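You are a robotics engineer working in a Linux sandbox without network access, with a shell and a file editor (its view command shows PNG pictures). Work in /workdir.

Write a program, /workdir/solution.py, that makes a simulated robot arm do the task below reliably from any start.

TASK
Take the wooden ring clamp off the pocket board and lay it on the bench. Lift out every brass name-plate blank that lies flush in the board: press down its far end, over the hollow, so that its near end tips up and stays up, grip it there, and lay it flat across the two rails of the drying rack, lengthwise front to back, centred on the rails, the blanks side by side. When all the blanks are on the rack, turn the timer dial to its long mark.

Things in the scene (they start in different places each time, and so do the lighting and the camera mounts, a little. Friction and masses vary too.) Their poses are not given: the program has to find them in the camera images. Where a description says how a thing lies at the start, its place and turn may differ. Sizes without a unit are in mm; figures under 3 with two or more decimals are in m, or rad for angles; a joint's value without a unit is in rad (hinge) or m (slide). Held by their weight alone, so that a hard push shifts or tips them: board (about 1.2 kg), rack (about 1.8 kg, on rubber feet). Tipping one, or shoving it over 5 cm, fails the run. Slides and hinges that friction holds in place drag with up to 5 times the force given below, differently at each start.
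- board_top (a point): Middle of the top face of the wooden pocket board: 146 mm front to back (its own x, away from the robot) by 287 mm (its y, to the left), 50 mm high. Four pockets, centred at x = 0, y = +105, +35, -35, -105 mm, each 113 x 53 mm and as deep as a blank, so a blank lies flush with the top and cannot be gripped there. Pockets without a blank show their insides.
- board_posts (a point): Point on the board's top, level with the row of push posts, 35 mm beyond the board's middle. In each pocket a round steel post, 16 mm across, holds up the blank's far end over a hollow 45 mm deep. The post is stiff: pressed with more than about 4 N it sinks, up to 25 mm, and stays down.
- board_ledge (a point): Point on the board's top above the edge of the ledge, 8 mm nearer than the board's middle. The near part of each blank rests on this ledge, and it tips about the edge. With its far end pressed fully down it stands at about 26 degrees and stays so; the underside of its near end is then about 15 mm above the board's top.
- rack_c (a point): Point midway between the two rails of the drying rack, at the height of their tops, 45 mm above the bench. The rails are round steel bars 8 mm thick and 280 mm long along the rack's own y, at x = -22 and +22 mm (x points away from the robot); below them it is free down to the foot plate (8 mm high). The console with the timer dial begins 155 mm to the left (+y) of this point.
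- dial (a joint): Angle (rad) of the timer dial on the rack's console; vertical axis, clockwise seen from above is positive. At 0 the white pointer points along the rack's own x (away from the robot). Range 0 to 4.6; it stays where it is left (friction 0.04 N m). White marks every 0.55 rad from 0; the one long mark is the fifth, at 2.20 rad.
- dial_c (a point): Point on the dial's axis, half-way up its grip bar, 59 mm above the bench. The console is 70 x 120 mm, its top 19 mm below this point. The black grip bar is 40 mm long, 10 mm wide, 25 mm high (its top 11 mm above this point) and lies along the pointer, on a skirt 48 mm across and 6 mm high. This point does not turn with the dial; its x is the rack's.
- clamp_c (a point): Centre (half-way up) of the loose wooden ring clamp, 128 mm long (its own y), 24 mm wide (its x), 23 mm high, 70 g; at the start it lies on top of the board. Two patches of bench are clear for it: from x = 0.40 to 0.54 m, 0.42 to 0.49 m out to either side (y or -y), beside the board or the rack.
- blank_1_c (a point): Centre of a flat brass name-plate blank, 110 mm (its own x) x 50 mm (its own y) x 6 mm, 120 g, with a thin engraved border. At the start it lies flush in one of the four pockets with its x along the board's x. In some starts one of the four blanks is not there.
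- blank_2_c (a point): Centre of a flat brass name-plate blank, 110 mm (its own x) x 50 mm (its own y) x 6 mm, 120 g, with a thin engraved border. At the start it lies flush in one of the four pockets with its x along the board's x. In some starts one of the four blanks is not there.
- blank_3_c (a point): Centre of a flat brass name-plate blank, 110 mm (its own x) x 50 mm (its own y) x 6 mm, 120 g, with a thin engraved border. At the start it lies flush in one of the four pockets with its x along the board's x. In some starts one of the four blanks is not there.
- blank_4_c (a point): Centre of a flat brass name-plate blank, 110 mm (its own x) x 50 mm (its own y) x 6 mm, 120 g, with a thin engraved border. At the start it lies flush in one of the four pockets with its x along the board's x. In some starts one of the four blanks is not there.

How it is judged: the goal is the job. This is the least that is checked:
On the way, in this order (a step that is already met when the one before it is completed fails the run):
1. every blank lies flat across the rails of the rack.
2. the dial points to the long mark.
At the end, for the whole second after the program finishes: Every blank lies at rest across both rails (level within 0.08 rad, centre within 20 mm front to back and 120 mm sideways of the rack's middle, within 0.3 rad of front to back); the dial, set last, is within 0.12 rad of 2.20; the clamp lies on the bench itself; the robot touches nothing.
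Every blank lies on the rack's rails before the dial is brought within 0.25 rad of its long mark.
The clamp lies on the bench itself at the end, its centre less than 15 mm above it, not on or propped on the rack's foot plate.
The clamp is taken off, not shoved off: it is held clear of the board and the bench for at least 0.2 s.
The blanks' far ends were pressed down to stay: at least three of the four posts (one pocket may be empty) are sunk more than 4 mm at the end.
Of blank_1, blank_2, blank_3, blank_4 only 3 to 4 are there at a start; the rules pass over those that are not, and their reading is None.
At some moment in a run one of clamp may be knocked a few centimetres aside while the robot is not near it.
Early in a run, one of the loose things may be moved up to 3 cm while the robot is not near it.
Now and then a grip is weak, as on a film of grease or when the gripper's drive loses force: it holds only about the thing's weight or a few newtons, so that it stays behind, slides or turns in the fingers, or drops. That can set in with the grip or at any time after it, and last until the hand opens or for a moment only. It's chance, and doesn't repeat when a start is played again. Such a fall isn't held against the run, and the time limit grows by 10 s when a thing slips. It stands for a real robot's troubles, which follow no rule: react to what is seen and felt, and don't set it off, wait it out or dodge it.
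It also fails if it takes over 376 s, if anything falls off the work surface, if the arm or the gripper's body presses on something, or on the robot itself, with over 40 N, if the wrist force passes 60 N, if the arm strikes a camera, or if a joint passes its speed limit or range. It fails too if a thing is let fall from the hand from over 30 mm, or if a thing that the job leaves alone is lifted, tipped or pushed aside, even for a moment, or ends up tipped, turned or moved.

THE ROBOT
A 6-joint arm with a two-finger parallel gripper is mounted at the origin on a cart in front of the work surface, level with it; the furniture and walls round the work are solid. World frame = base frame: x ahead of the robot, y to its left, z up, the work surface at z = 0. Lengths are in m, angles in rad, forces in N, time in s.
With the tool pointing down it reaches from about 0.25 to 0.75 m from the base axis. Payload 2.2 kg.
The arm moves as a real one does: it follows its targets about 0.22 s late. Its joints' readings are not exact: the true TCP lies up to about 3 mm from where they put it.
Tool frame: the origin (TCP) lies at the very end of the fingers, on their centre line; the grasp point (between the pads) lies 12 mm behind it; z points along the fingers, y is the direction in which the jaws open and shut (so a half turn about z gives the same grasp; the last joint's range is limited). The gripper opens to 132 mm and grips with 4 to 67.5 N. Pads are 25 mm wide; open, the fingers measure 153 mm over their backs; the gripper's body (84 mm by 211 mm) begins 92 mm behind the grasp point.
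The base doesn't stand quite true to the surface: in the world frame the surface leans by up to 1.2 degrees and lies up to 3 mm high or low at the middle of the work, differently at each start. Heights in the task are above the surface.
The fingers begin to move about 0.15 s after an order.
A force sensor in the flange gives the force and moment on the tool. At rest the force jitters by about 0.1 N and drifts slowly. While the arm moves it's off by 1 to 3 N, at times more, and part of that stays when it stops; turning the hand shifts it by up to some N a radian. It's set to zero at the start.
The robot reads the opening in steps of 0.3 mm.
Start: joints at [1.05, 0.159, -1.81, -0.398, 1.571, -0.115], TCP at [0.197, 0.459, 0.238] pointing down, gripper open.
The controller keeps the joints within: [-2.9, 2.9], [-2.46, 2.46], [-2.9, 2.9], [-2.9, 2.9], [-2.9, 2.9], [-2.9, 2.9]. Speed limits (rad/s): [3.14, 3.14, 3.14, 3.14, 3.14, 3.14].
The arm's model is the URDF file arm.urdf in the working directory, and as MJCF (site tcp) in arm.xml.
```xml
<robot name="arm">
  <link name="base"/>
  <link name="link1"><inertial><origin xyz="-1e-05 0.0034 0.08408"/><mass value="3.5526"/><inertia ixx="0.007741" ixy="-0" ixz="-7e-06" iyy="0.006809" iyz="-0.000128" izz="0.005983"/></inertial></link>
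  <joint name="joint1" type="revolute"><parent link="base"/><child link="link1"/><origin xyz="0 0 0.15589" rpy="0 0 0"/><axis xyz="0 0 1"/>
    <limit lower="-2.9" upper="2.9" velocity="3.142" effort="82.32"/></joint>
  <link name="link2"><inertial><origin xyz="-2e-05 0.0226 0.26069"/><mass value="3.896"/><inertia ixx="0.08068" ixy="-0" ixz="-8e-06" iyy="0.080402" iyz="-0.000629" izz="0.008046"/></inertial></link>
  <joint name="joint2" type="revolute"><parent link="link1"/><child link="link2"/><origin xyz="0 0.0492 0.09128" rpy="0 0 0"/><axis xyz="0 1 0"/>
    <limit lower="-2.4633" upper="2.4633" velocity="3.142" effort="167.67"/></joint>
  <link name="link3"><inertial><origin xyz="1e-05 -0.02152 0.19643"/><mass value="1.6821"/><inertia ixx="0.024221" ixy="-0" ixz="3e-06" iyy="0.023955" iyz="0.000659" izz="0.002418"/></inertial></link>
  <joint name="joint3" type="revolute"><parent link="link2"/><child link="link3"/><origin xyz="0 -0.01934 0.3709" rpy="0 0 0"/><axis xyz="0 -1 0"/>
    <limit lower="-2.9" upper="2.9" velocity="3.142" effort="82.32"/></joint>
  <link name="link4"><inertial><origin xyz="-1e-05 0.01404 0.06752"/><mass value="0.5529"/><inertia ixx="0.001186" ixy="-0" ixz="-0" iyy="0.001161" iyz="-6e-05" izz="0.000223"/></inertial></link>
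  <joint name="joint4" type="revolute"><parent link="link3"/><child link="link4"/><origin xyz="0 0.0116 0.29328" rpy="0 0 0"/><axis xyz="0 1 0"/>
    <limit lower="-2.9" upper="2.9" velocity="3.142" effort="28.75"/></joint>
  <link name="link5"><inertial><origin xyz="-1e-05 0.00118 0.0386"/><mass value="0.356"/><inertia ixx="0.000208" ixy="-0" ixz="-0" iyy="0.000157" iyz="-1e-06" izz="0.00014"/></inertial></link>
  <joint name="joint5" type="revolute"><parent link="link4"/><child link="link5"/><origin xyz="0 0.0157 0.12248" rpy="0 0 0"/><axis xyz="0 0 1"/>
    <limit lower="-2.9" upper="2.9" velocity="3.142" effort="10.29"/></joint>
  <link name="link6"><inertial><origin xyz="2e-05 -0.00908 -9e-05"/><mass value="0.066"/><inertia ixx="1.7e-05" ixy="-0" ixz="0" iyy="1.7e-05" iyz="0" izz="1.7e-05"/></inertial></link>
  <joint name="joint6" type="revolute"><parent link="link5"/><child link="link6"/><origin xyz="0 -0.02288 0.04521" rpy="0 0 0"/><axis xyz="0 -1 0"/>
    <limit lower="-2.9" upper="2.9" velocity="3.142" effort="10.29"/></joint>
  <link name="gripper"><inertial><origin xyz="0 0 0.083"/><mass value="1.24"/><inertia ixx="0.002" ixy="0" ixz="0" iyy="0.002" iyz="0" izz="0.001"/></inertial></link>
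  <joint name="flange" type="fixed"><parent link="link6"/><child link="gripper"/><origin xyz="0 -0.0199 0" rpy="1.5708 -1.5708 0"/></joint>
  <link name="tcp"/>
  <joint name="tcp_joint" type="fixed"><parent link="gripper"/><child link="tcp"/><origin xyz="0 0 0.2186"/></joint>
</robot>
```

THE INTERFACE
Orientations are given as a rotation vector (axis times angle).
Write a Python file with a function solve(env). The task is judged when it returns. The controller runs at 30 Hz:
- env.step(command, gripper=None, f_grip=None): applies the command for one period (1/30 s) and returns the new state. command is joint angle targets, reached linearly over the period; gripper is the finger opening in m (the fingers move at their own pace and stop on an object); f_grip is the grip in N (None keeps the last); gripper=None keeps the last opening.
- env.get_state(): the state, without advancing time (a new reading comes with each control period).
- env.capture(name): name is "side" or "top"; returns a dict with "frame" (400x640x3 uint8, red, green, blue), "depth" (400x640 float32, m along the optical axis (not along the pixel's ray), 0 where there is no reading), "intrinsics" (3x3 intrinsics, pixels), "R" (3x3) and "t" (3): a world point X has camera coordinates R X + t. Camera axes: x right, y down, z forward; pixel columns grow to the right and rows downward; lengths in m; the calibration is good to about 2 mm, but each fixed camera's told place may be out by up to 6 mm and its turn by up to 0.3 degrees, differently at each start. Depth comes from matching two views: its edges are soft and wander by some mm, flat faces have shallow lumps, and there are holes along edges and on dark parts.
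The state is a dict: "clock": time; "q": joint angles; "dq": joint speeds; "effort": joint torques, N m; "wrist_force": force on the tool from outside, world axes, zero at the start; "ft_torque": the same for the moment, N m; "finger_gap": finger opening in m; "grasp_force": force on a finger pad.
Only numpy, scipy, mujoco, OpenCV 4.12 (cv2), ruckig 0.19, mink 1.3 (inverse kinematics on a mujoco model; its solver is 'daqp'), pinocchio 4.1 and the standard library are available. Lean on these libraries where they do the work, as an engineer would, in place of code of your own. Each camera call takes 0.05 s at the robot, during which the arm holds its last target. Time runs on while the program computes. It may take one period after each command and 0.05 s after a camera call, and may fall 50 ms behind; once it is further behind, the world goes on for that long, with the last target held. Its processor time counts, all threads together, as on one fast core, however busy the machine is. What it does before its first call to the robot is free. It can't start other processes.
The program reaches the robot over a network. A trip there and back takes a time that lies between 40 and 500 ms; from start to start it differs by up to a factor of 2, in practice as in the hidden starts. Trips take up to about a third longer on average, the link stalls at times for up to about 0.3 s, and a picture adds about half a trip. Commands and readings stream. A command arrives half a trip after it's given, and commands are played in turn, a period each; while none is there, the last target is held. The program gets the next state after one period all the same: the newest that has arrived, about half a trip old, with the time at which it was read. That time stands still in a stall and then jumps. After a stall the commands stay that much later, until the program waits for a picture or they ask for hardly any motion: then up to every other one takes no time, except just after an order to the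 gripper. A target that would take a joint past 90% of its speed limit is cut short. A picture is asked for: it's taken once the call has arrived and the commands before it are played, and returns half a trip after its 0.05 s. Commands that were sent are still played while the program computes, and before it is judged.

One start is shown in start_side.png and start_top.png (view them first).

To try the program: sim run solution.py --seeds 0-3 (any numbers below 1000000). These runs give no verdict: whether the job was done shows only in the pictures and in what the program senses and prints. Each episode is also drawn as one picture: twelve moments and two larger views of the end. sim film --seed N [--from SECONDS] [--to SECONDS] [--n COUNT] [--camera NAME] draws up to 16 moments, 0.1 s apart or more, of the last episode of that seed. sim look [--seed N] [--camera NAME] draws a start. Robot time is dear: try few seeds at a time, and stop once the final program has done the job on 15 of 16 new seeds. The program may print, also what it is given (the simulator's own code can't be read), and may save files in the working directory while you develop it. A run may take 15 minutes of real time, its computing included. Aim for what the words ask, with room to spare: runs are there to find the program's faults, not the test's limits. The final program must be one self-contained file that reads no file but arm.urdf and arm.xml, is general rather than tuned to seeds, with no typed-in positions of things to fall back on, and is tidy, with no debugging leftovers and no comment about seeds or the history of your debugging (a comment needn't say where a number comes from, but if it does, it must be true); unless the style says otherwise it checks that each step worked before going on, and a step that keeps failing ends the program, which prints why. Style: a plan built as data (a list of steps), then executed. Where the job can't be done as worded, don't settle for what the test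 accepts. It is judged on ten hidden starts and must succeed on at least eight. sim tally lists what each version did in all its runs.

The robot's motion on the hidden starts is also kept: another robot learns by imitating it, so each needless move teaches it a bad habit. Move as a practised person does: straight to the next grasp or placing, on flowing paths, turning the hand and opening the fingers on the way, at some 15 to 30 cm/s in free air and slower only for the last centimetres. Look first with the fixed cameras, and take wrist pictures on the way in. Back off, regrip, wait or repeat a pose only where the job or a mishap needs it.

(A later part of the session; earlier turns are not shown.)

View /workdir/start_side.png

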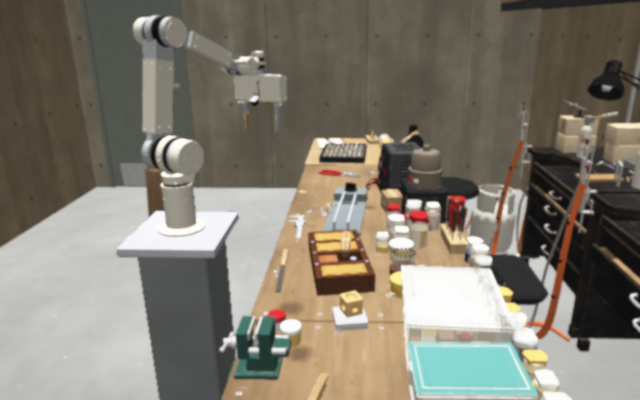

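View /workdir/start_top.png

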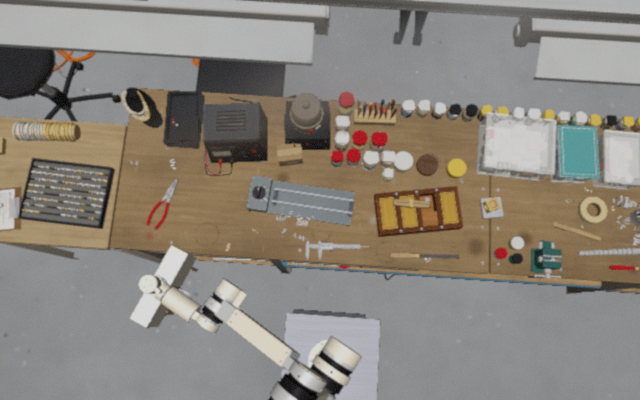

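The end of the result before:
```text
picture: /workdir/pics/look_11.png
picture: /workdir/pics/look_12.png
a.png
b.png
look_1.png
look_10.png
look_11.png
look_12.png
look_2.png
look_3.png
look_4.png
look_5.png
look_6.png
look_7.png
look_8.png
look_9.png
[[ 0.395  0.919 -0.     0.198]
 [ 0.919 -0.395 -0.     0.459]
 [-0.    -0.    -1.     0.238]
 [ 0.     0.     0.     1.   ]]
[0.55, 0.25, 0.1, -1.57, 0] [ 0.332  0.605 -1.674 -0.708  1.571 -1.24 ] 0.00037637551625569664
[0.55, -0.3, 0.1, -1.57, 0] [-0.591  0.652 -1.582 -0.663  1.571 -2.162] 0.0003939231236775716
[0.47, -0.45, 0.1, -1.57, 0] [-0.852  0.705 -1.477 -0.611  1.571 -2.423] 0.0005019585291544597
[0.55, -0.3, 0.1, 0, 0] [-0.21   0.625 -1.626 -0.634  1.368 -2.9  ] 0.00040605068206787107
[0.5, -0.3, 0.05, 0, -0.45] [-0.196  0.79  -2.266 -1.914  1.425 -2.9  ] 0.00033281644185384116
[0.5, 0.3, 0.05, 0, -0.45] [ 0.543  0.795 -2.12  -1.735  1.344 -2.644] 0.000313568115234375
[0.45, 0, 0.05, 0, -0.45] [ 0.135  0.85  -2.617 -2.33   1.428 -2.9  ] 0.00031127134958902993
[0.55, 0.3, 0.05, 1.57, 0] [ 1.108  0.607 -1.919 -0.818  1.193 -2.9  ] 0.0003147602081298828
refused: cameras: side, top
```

```bash
cd /workdir; python - <<'E'
import cv2,numpy as np
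I=[cv2.imread(f'pics/look_{i}.png') for i in range(1,13)];print(I[0].shape)
s=I[0].shape[1]/640
I=[cv2.resize(i[int(140*s):int(280*s),int(170*s):int(530*s)],(648,252),interpolation=cv2.INTER_CUBIC) for i in I]
cv2.imwrite('pics/a.png',np.vstack([np.hstack(I[k:k+3]) for k in range(0,12,3)]))
E
sed -i 's/np.diag(\[-1.,1,-1\])/np.diag([1.,-1,-1])/; /^if __name__/,$d' dev/probe.py
cat >> dev/probe.py <<'E'
def solve(env):
    s=env.get_state();cfg.update(s['q']);p0=np.array([.198,.459,.238,1.165,0]);log=[];pics=[]
    def snap():
        a=env.capture('top');b=env.capture('side');pics.append((a,b,env.get_state()))
    snap()
    for p,g,T in (([.53,.2,.11,1.57,0],.06,2.5),([.53,-.2,.11,1.57,0],.06,2.5),([.47,-.45,.08,1.57,0],.024,2),([.53,-.2,.11,0,0],.0,2),([.5,.1,.11,0,-.45],.05,2),([.47,.45,.08,1.57,0],.024,2.5)):
        p=np.array(p)
        for u in list(np.linspace(0,1,int(T*30)))+[1]*25:
            pp=p0+(p-p0)*(10*u**3-15*u**4+6*u**5);q=ik(pp)
            log.append((pp,q,g,env.step(q,g)))
        p0=p;snap()
    pickle.dump((log,pics),open('/workdir/data/probe.pkl','wb'))
E
sim run dev/probe.py --seeds 4 --film; ls pics
```

View /workdir/pics/a.png

```text
(400, 640, 3)
seed 4: ran (26.62 s, 0.07 s of it while the program computed)
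  peaks (forces smoothed over 0.04 s; joint_speed as a share of its limit): {'wrist_N': 0.94, 'joint_speed': 0.58}
seed 4 drawn, picture: /workdir/pics/film_5_4.png
1 run
a.png
b.png
film_5_4.png
look_1.png
look_10.png
look_11.png
look_12.png
look_2.png
look_3.png
look_4.png
look_5.png
look_6.png
look_7.png
look_8.png
look_9.png
```

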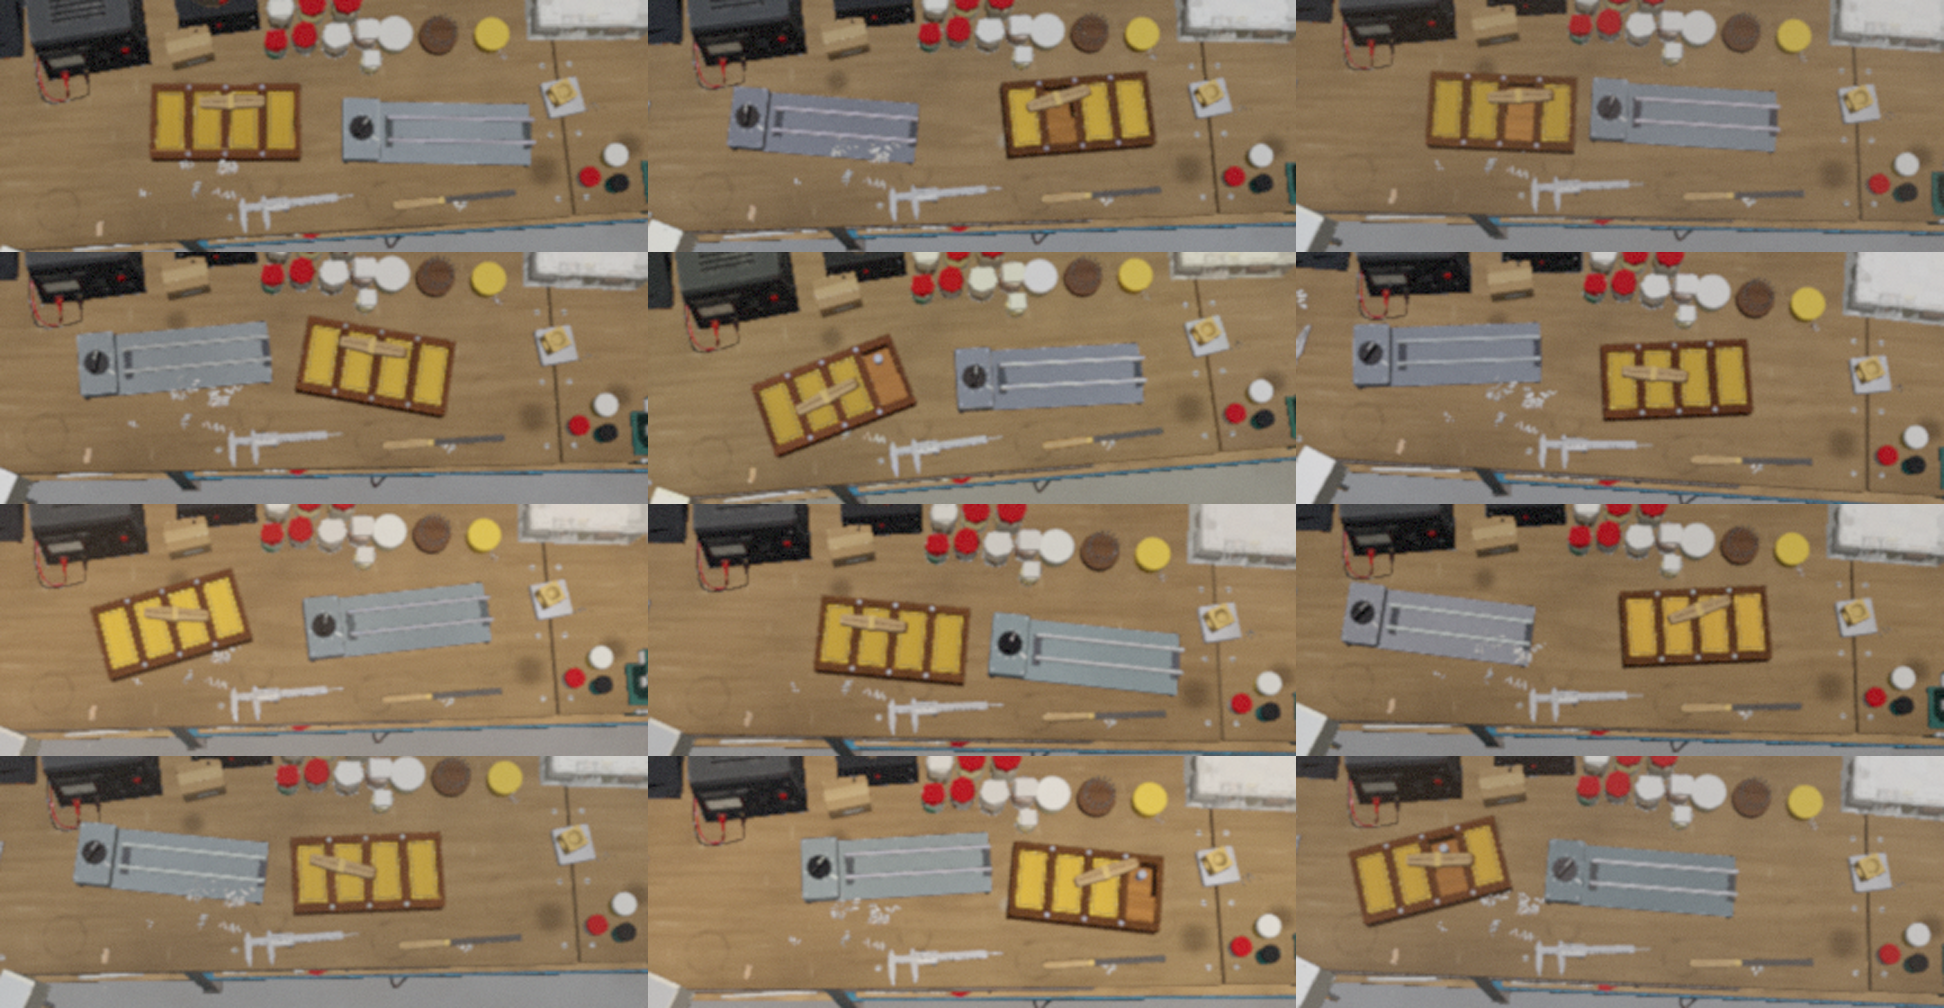

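```bash
cd /workdir; cat > dev/v2.py <<'E'
import numpy as np,pickle,cv2,sys
sys.path.insert(0,'dev');import probe as P
np.set_printoptions(precision=4,suppress=True,linewidth=200)
log,pics=pickle.load(open('data/probe.pkl','rb'))
rows=[[],[]]
for a,b,s in pics[:6]:
    P.cfg.update(s['q']);T=P.cfg.get_transform_frame_to_world('tcp','site').as_matrix()
    for c,r in zip((a,b),rows):
        X=T[:3,3]-.1*T[:3,2];u=c['intrinsics']@(c['R']@X+c['t']);u=u[:2]/u[2]
        r.append(cv2.resize(cv2.getRectSubPix(c['frame'],(120,120),tuple(u))[...,::-1],None,fx=4,fy=4,interpolation=cv2.INTER_CUBIC))
cv2.imwrite('pics/a.png',np.vstack([np.hstack(r[k:k+3]) for k in (0,3) for r in rows]))
for i in list(range(100,200,4))+list(range(280,460,5)):
    pp,q,g,s=log[i];P.cfg.update(s['q']);T=P.cfg.get_transform_frame_to_world('tcp','site').as_matrix()
    print(i,s['clock'],((T[:3,3]-pp[:3])*1e3).round(1),s['wrist_force'].round(2),s['ft_torque'].round(3),g,round(s['finger_gap'],4),round(s['grasp_force'],1))
E
python dev/v2.py; python -c "import matplotlib"
```

View /workdir/pics/a.png

```text
100 5.1667 [ 0. -0.  0.] [ 1.74 -1.34  0.02] [-0.049 -0.054  0.008] 0.06 0.0601 0.0
104 5.3 [ 0.   0.6 -0. ] [ 1.66 -1.18  0.02] [-0.047 -0.04  -0.002] 0.06 0.0601 0.0
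108 5.3917 [-0.   4.3 -0. ] [ 1.33 -1.18  0.27] [-0.047 -0.037  0.006] 0.06 0.0601 0.0
112 5.5667 [ 0.  13.2  0. ] [ 1.71 -1.2   0.17] [-0.053 -0.051  0.014] 0.06 0.0601 0.0
116 5.675 [ 0.  28.4 -0. ] [ 1.67 -1.4   0.24] [-0.051 -0.043  0.009] 0.06 0.0601 0.0
120 5.825 [ 0.9 48.9  0.2] [ 1.72 -1.19  0.2 ] [-0.023 -0.046  0.008] 0.06 0.0601 0.0
124 5.9667 [ 2.5 71.9 -0.2] [ 2.37 -1.12  0.04] [-0.006 -0.079  0.012] 0.06 0.0601 0.0
128 6.0917 [ 0.7 95.  -2.2] [ 2.01 -0.58 -0.47] [-0.01  -0.04   0.005] 0.06 0.0601 0.0
132 6.2167 [  0.5 117.1  -1.1] [ 2.38 -0.4   0.26] [-0.007 -0.06   0.005] 0.06 0.0601 0.0
136 6.3333 [  0.6 137.5  -0.4] [ 0.9  -0.85 -0.06] [-0.015 -0.05   0.01 ] 0.06 0.0601 0.0
140 6.5 [  0.8 142.2  -0.2] [ 1.64 -0.28 -0.34] [-0.026 -0.055  0.01 ] 0.06 0.0601 0.0
144 6.6333 [  0.9 147.1  -0.2] [ 1.92 -1.16 -0.17] [-0.023 -0.055  0.009] 0.06 0.0601 0.0
148 6.7583 [  1.1 147.7  -0.1] [ 1.51 -0.27 -0.82] [-0.036 -0.048  0.013] 0.06 0.0601 0.0
152 6.9 [  1.1 136.9  -0.1] [ 2.66 -0.58  0.2 ] [-0.04  -0.052  0.009] 0.06 0.0601 0.0
156 7.0167 [  0.1 127.6  -0.1] [ 3.   -1.15  0.05] [-0.053 -0.063  0.013] 0.06 0.0601 0.0
160 7.15 [ -0.3 108.6   2.1] [ 2.06 -2.37 -0.02] [-0.071 -0.054  0.01 ] 0.06 0.0601 0.0
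164 7.3 [-0.  82.6  3.1] [ 2.99 -1.73  0.46] [-0.071 -0.039  0.01 ] 0.06 0.0601 0.0
168 7.425 [-0.3 60.9  3. ] [ 1.83 -1.23 -0.07] [-0.073 -0.04   0.008] 0.06 0.0601 0.0
172 7.5583 [-0.5 38.4  2.9] [ 1.76 -1.58  0.54] [-0.095 -0.024  0.01 ] 0.06 0.0601 0.0
176 7.6583 [-0.3 25.   2.2] [ 2.1  -0.87  0.33] [-0.088 -0.038  0.007] 0.06 0.0601 0.0
180 7.825 [-0.2  9.9  0.7] [ 2.38 -1.91 -0.21] [-0.086 -0.048  0.014] 0.06 0.0601 0.0
184 7.9667 [-0.1  3.4  0.2] [ 2.01 -1.08 -0.18] [-0.071 -0.047  0.007] 0.06 0.0601 0.0
188 8.0917 [-0.1  1.2  0. ] [ 1.85 -1.19 -0.41] [-0.058 -0.047  0.012] 0.06 0.0601 0.0
192 8.2333 [-0.   0.4  0. ] [ 2.11 -0.99 -0.22] [-0.037 -0.052  0.012] 0.06 0.0601 0.0
196 8.3583 [0.  0.3 0. ] [ 1.88 -0.61 -0.14] [-0.033 -0.053  0.012] 0.06 0.0601 0.0
280 12.1333 [0.2 0.3 0.1] [ 1.97 -1.26  0.22] [-0.054 -0.038  0.006] 0.024 0.024 0.0
285 13.2917 [-0. -0. -0.] [ 2.08 -0.92 -0.2 ] [-0.047 -0.051  0.011] 0.0 0.024 0.0
290 13.4417 [-0.3 -1.3 -0.2] [ 2.19 -1.09  0.12] [-0.042 -0.054  0.014] 0.0 0.024 0.0
295 13.6 [-2.2 -9.3 -1.1] [ 1.99 -0.93  0.16] [-0.041 -0.053  0.01 ] 0.0 0.024 0.0
300 13.775 [ -6.5 -27.   -3.2] [ 2.02 -0.91 -0.02] [-0.045 -0.052  0.009] 0.0 0.0088 0.0
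305 13.9583 [-13.1 -54.6  -6.5] [ 1.8  -0.98  0.02] [-0.038 -0.049  0.016] 0.0 0.0003 0.0
310 14.1083 [-22.8 -84.4 -13.4] [ 1.94 -1.11 -1.02] [-0.085 -0.005  0.01 ] 0.0 0.0003 0.0
315 14.25 [ -29.4 -111.2  -17. ] [ 1.35 -2.06 -0.57] [-0.094 -0.025  0.011] 0.0 0.0003 0.0
320 14.4417 [ -31.6 -122.   -18.1] [ 0.86 -2.11  0.74] [-0.074 -0.008  0.004] 0.0 0.0003 0.0
325 14.6167 [ -30.8 -121.3  -17.8] [-0.26  0.62  1.07] [-0.015  0.005 -0.001] 0.0 0.0003 0.0
330 14.7833 [ -27.4 -109.2  -16.2] [-0.68  0.84 -0.55] [ 0.015  0.014 -0.019] 0.0 0.0003 0.0
335 14.9417 [-22.1 -88.7 -13.5] [-1.24  3.25 -0.8 ] [ 0.073  0.007 -0.019] 0.0 0.0003 0.0
340 15.125 [-14.3 -57.4  -9.6] [-0.03  5.31 -0.56] [ 0.127 -0.012 -0.028] 0.0 0.0003 0.0
345 15.2833 [ -8.3 -32.8  -6.5] [-0.12  4.81  0.5 ] [ 0.163 -0.006 -0.055] 0.0 0.0003 0.0
350 15.4583 [ -3.7 -14.9  -4.1] [-0.56  6.37  0.38] [ 0.185 -0.013 -0.056] 0.0 0.0003 0.0
355 15.625 [-1.7 -6.9 -3. ] [-0.29  6.02 -0.04] [ 0.158 -0.026 -0.054] 0.0 0.0003 0.0
360 15.7667 [-1.3 -3.2 -2. ] [-0.22  5.92  0.  ] [ 0.17  -0.002 -0.055] 0.0 0.0003 0.0
365 15.95 [-0.4 -1.  -0.6] [ 0.06  5.78 -0.25] [ 0.166 -0.004 -0.057] 0.0 0.0003 0.0
370 17.1 [0. 0. 0.] [-0.33  5.81 -0.34] [ 0.154  0.006 -0.058] 0.05 0.0003 0.0
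375 17.2583 [ 0.2 -1.6  0. ] [-0.18  5.75 -0.23] [ 0.148  0.004 -0.057] 0.05 0.0003 0.0
380 17.4333 [  1.1 -11.1   0. ] [-0.43  5.87 -0.28] [ 0.15   0.    -0.051] 0.05 0.0003 0.0
385 17.575 [  3.2 -32.4  -0. ] [-0.02  6.01 -0.05] [ 0.16  -0.001 -0.059] 0.05 0.0101 0.0
390 17.7333 [  6.3 -64.   -0. ] [0.48 5.41 0.06] [ 0.12 -0.   -0.05] 0.05 0.0458 0.0
395 17.9333 [  9.6 -94.8   0. ] [0.19 6.17 0.  ] [ 0.13   0.009 -0.056] 0.05 0.05 0.0
400 18.0917 [  12.7 -123.9    0. ] [0.96 4.72 0.12] [ 0.105  0.017 -0.04 ] 0.05 0.05 0.0
405 18.2333 [  15.2 -145.3   -0. ] [ 0.97  5.16 -0.85] [ 0.125  0.066 -0.039] 0.05 0.05 0.0
410 18.425 [  15.1 -141.2   -0.2] [-0.58  5.76 -0.26] [ 0.164  0.171 -0.038] 0.05 0.05 0.0
415 18.5833 [  14.4 -130.5   -0. ] [-1.42  5.61 -2.28] [ 0.16   0.273 -0.025] 0.05 0.05 0.0
420 18.7583 [  12.8 -101.     4.3] [-0.6   6.42 -0.69] [0.195 0.349 0.004] 0.05 0.05 0.0
425 18.9333 [  8.8 -65.2   4.4] [-0.52  6.49 -1.46] [0.219 0.432 0.014] 0.05 0.05 0.0
430 19.0917 [  5.2 -35.1   4.4] [-0.32  6.45 -2.41] [0.222 0.494 0.036] 0.05 0.05 0.0
435 19.2583 [  2.4 -13.4   4.5] [-1.12  5.96 -2.7 ] [0.214 0.537 0.037] 0.05 0.05 0.0
440 19.425 [ 1.  -3.2  3.3] [-1.22  6.14 -2.38] [0.193 0.54  0.03 ] 0.05 0.05 0.0
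445 19.5917 [ 0.3 -0.6  1.3] [-0.52  6.43 -2.34] [0.206 0.542 0.03 ] 0.05 0.05 0.0
450 19.7667 [ 0.2 -0.2  0.5] [-0.96  6.53 -2.06] [0.193 0.54  0.014] 0.05 0.05 0.0
455 20.8833 [ 0. -0.  0.] [-0.75  6.46 -2.19] [0.19  0.538 0.026] 0.024 0.05 0.0
Traceback (most recent call last):
  File "<string>", line 1, in <module>
    import matplotlib
ModuleNotFoundError: No module named 'matplotlib'
```

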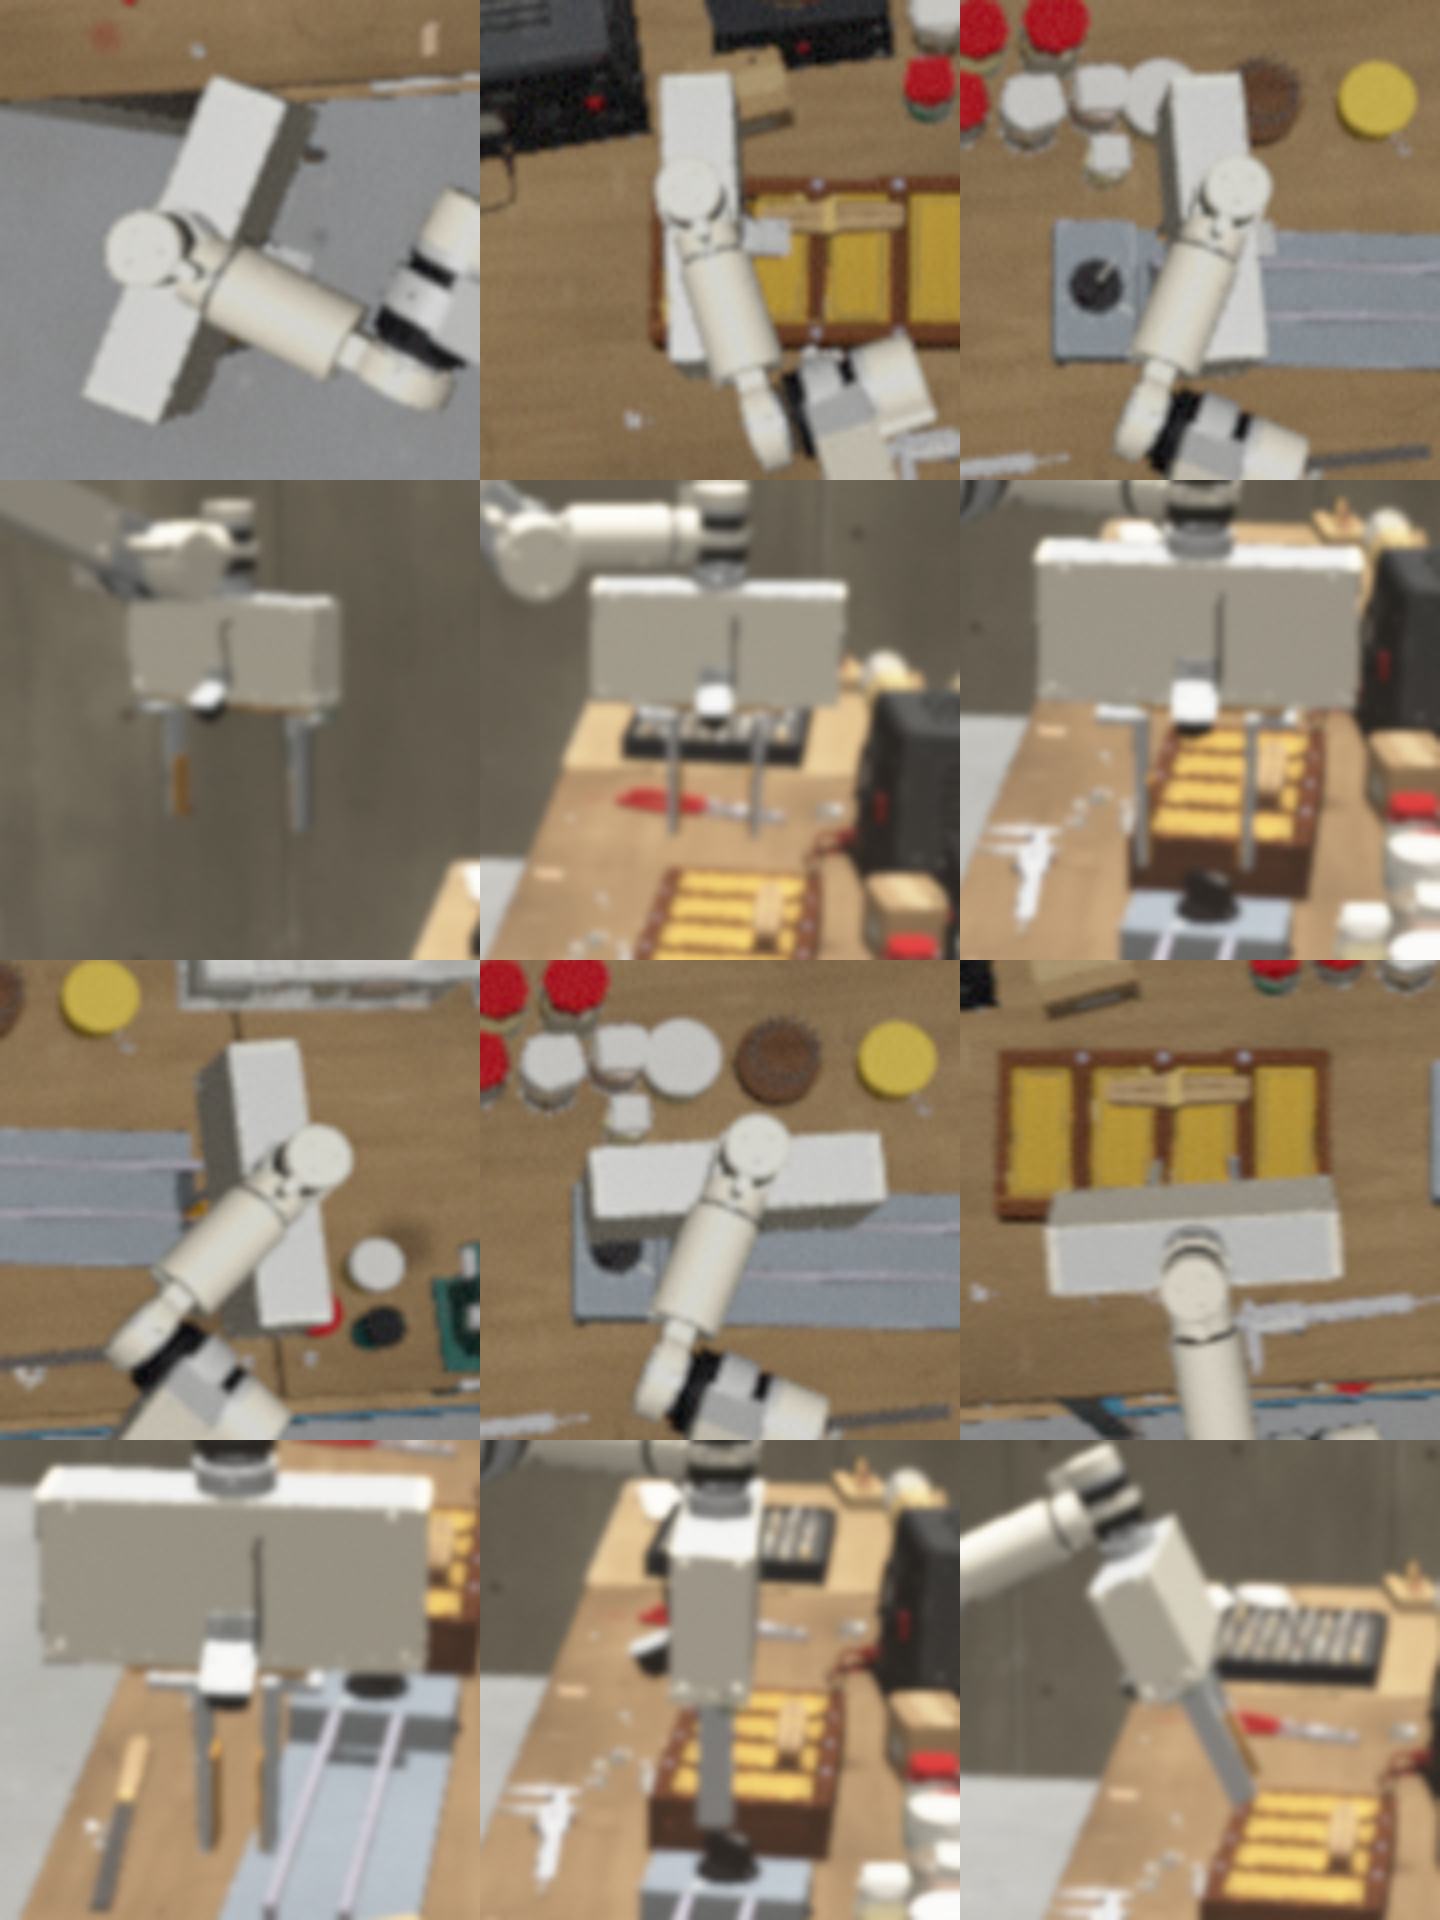

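```bash
cd /workdir; cat > dev/v3.py <<'E'
import numpy as np,pickle,cv2,sys
sys.path.insert(0,'dev');import probe as P
from scipy.ndimage import map_coordinates as mc
np.set_printoptions(precision=1,suppress=True,linewidth=200)
log,pics=pickle.load(open('data/probe.pkl','rb'))
def pr(c,X):
    u=(X@c['R'].T+c['t'])@c['intrinsics'].T;return u[...,:2]/u[...,2:]
def edge(c,T,pts,n,sg=-1):
    g=c['frame'].astype(float).min(2);s=np.arange(-.018,.018,.0005)
    X=(pts[:,None]+s[None,:,None]*n)@T[:3,:3].T+T[:3,3];u=pr(c,X);p=mc(g,[u[...,1],u[...,0]],order=3)
    return np.median(s[np.argmax(sg*np.gradient(p,axis=1),1)])*1e3
for a,b,s in pics:
    P.cfg.update(s['q']);T=P.cfg.get_transform_frame_to_world('tcp','site').as_matrix()
    H=-.19;W=.028;L=.103
    ys=np.r_[-.095:-.06:8j,.06:.095:8j];xs=np.r_[-.02:.02:9j]
    e=[edge(a,T,np.array([[k*W,y,H] for y in ys]),np.array([k,0,0])) for k in (1,-1)]+[edge(a,T,np.array([[x,k*L,H] for x in xs]),np.array([0,k,0])) for k in (1,-1)]
    off=np.array([(e[0]-e[1])/2,(e[2]-e[3])/2,0])
    print(T[:3,3]*1e3,np.array(e),'dW',(e[0]+e[1])/2,'dL',(e[2]+e[3])/2,'world',T[:3,:3]@off)
def ortho(c,o,ex,ey,w,h,r=.0005):
    j,i=np.meshgrid(np.arange(-w,w,r),np.arange(-h,h,r));u=pr(c,o+j[...,None]*ex+i[...,None]*ey).astype(np.float32)
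    im=cv2.remap(c['frame'],u[...,0],u[...,1],cv2.INTER_CUBIC)[...,::-1].copy()
    im[::20,::20]=(0,0,255);im[::100,::4]=(0,255,0);im[::4,::100]=(0,255,0);return im
o=[]
for k in (1,2,3):
    a,b,s=pics[k];P.cfg.update(s['q']);T=P.cfg.get_transform_frame_to_world('tcp','site').as_matrix()
    o.append(np.vstack([ortho(b,T[:3,3]-.1*T[:3,2]-d*T[:3,0],T[:3,1],T[:3,2],.15,.15) for d in (0,)]))
t=ortho(pics[0][0],np.array([.55,-.05,.045]),np.array([0,-1,0]),np.array([-1,0,0]),.45,.15)
cv2.imwrite('pics/a.png',np.vstack([np.hstack(o),t]))
E
python dev/v3.py
```

View /workdir/pics/a.png

View /workdir/pics/film_5_4.png

```text
[197.4 459.4 238.2] [  8.  -10.   -1.5  11. ] dW -0.9999999999999831 dL 4.750000000000021 world [-2.2 10.7 -0. ]
[530. 200. 110.] [ 4.8  0.8  5.5 10.5] dW 2.7500000000000195 dL 8.000000000000025 world [-2.5  2.   0. ]
[ 530. -200.  110.] [-1.  -1.   4.   5.5] dW -0.9999999999999836 dL 4.750000000000021 world [-0.7  0.   0. ]
[ 470. -450.   80.] [-3.7  2.   2.5  7.5] dW -0.8749999999999833 dL 5.000000000000021 world [-2.5 -2.9  0. ]
[ 530. -200.  110.] [-2.  -0.5  4.5  5.5] dW -1.2499999999999838 dL 5.000000000000021 world [-0.8  0.5  0. ]
[500. 100. 110.] [12. 13.  0. 10.] dW 12.500000000000028 dL 5.000000000000022 world [-0.5  5.  -0.2]
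[470. 450.  80.] [ 9.  -9.5  6.   4. ] dW -0.24999999999998312 dL 5.000000000000022 world [1.  9.2 0. ]
```

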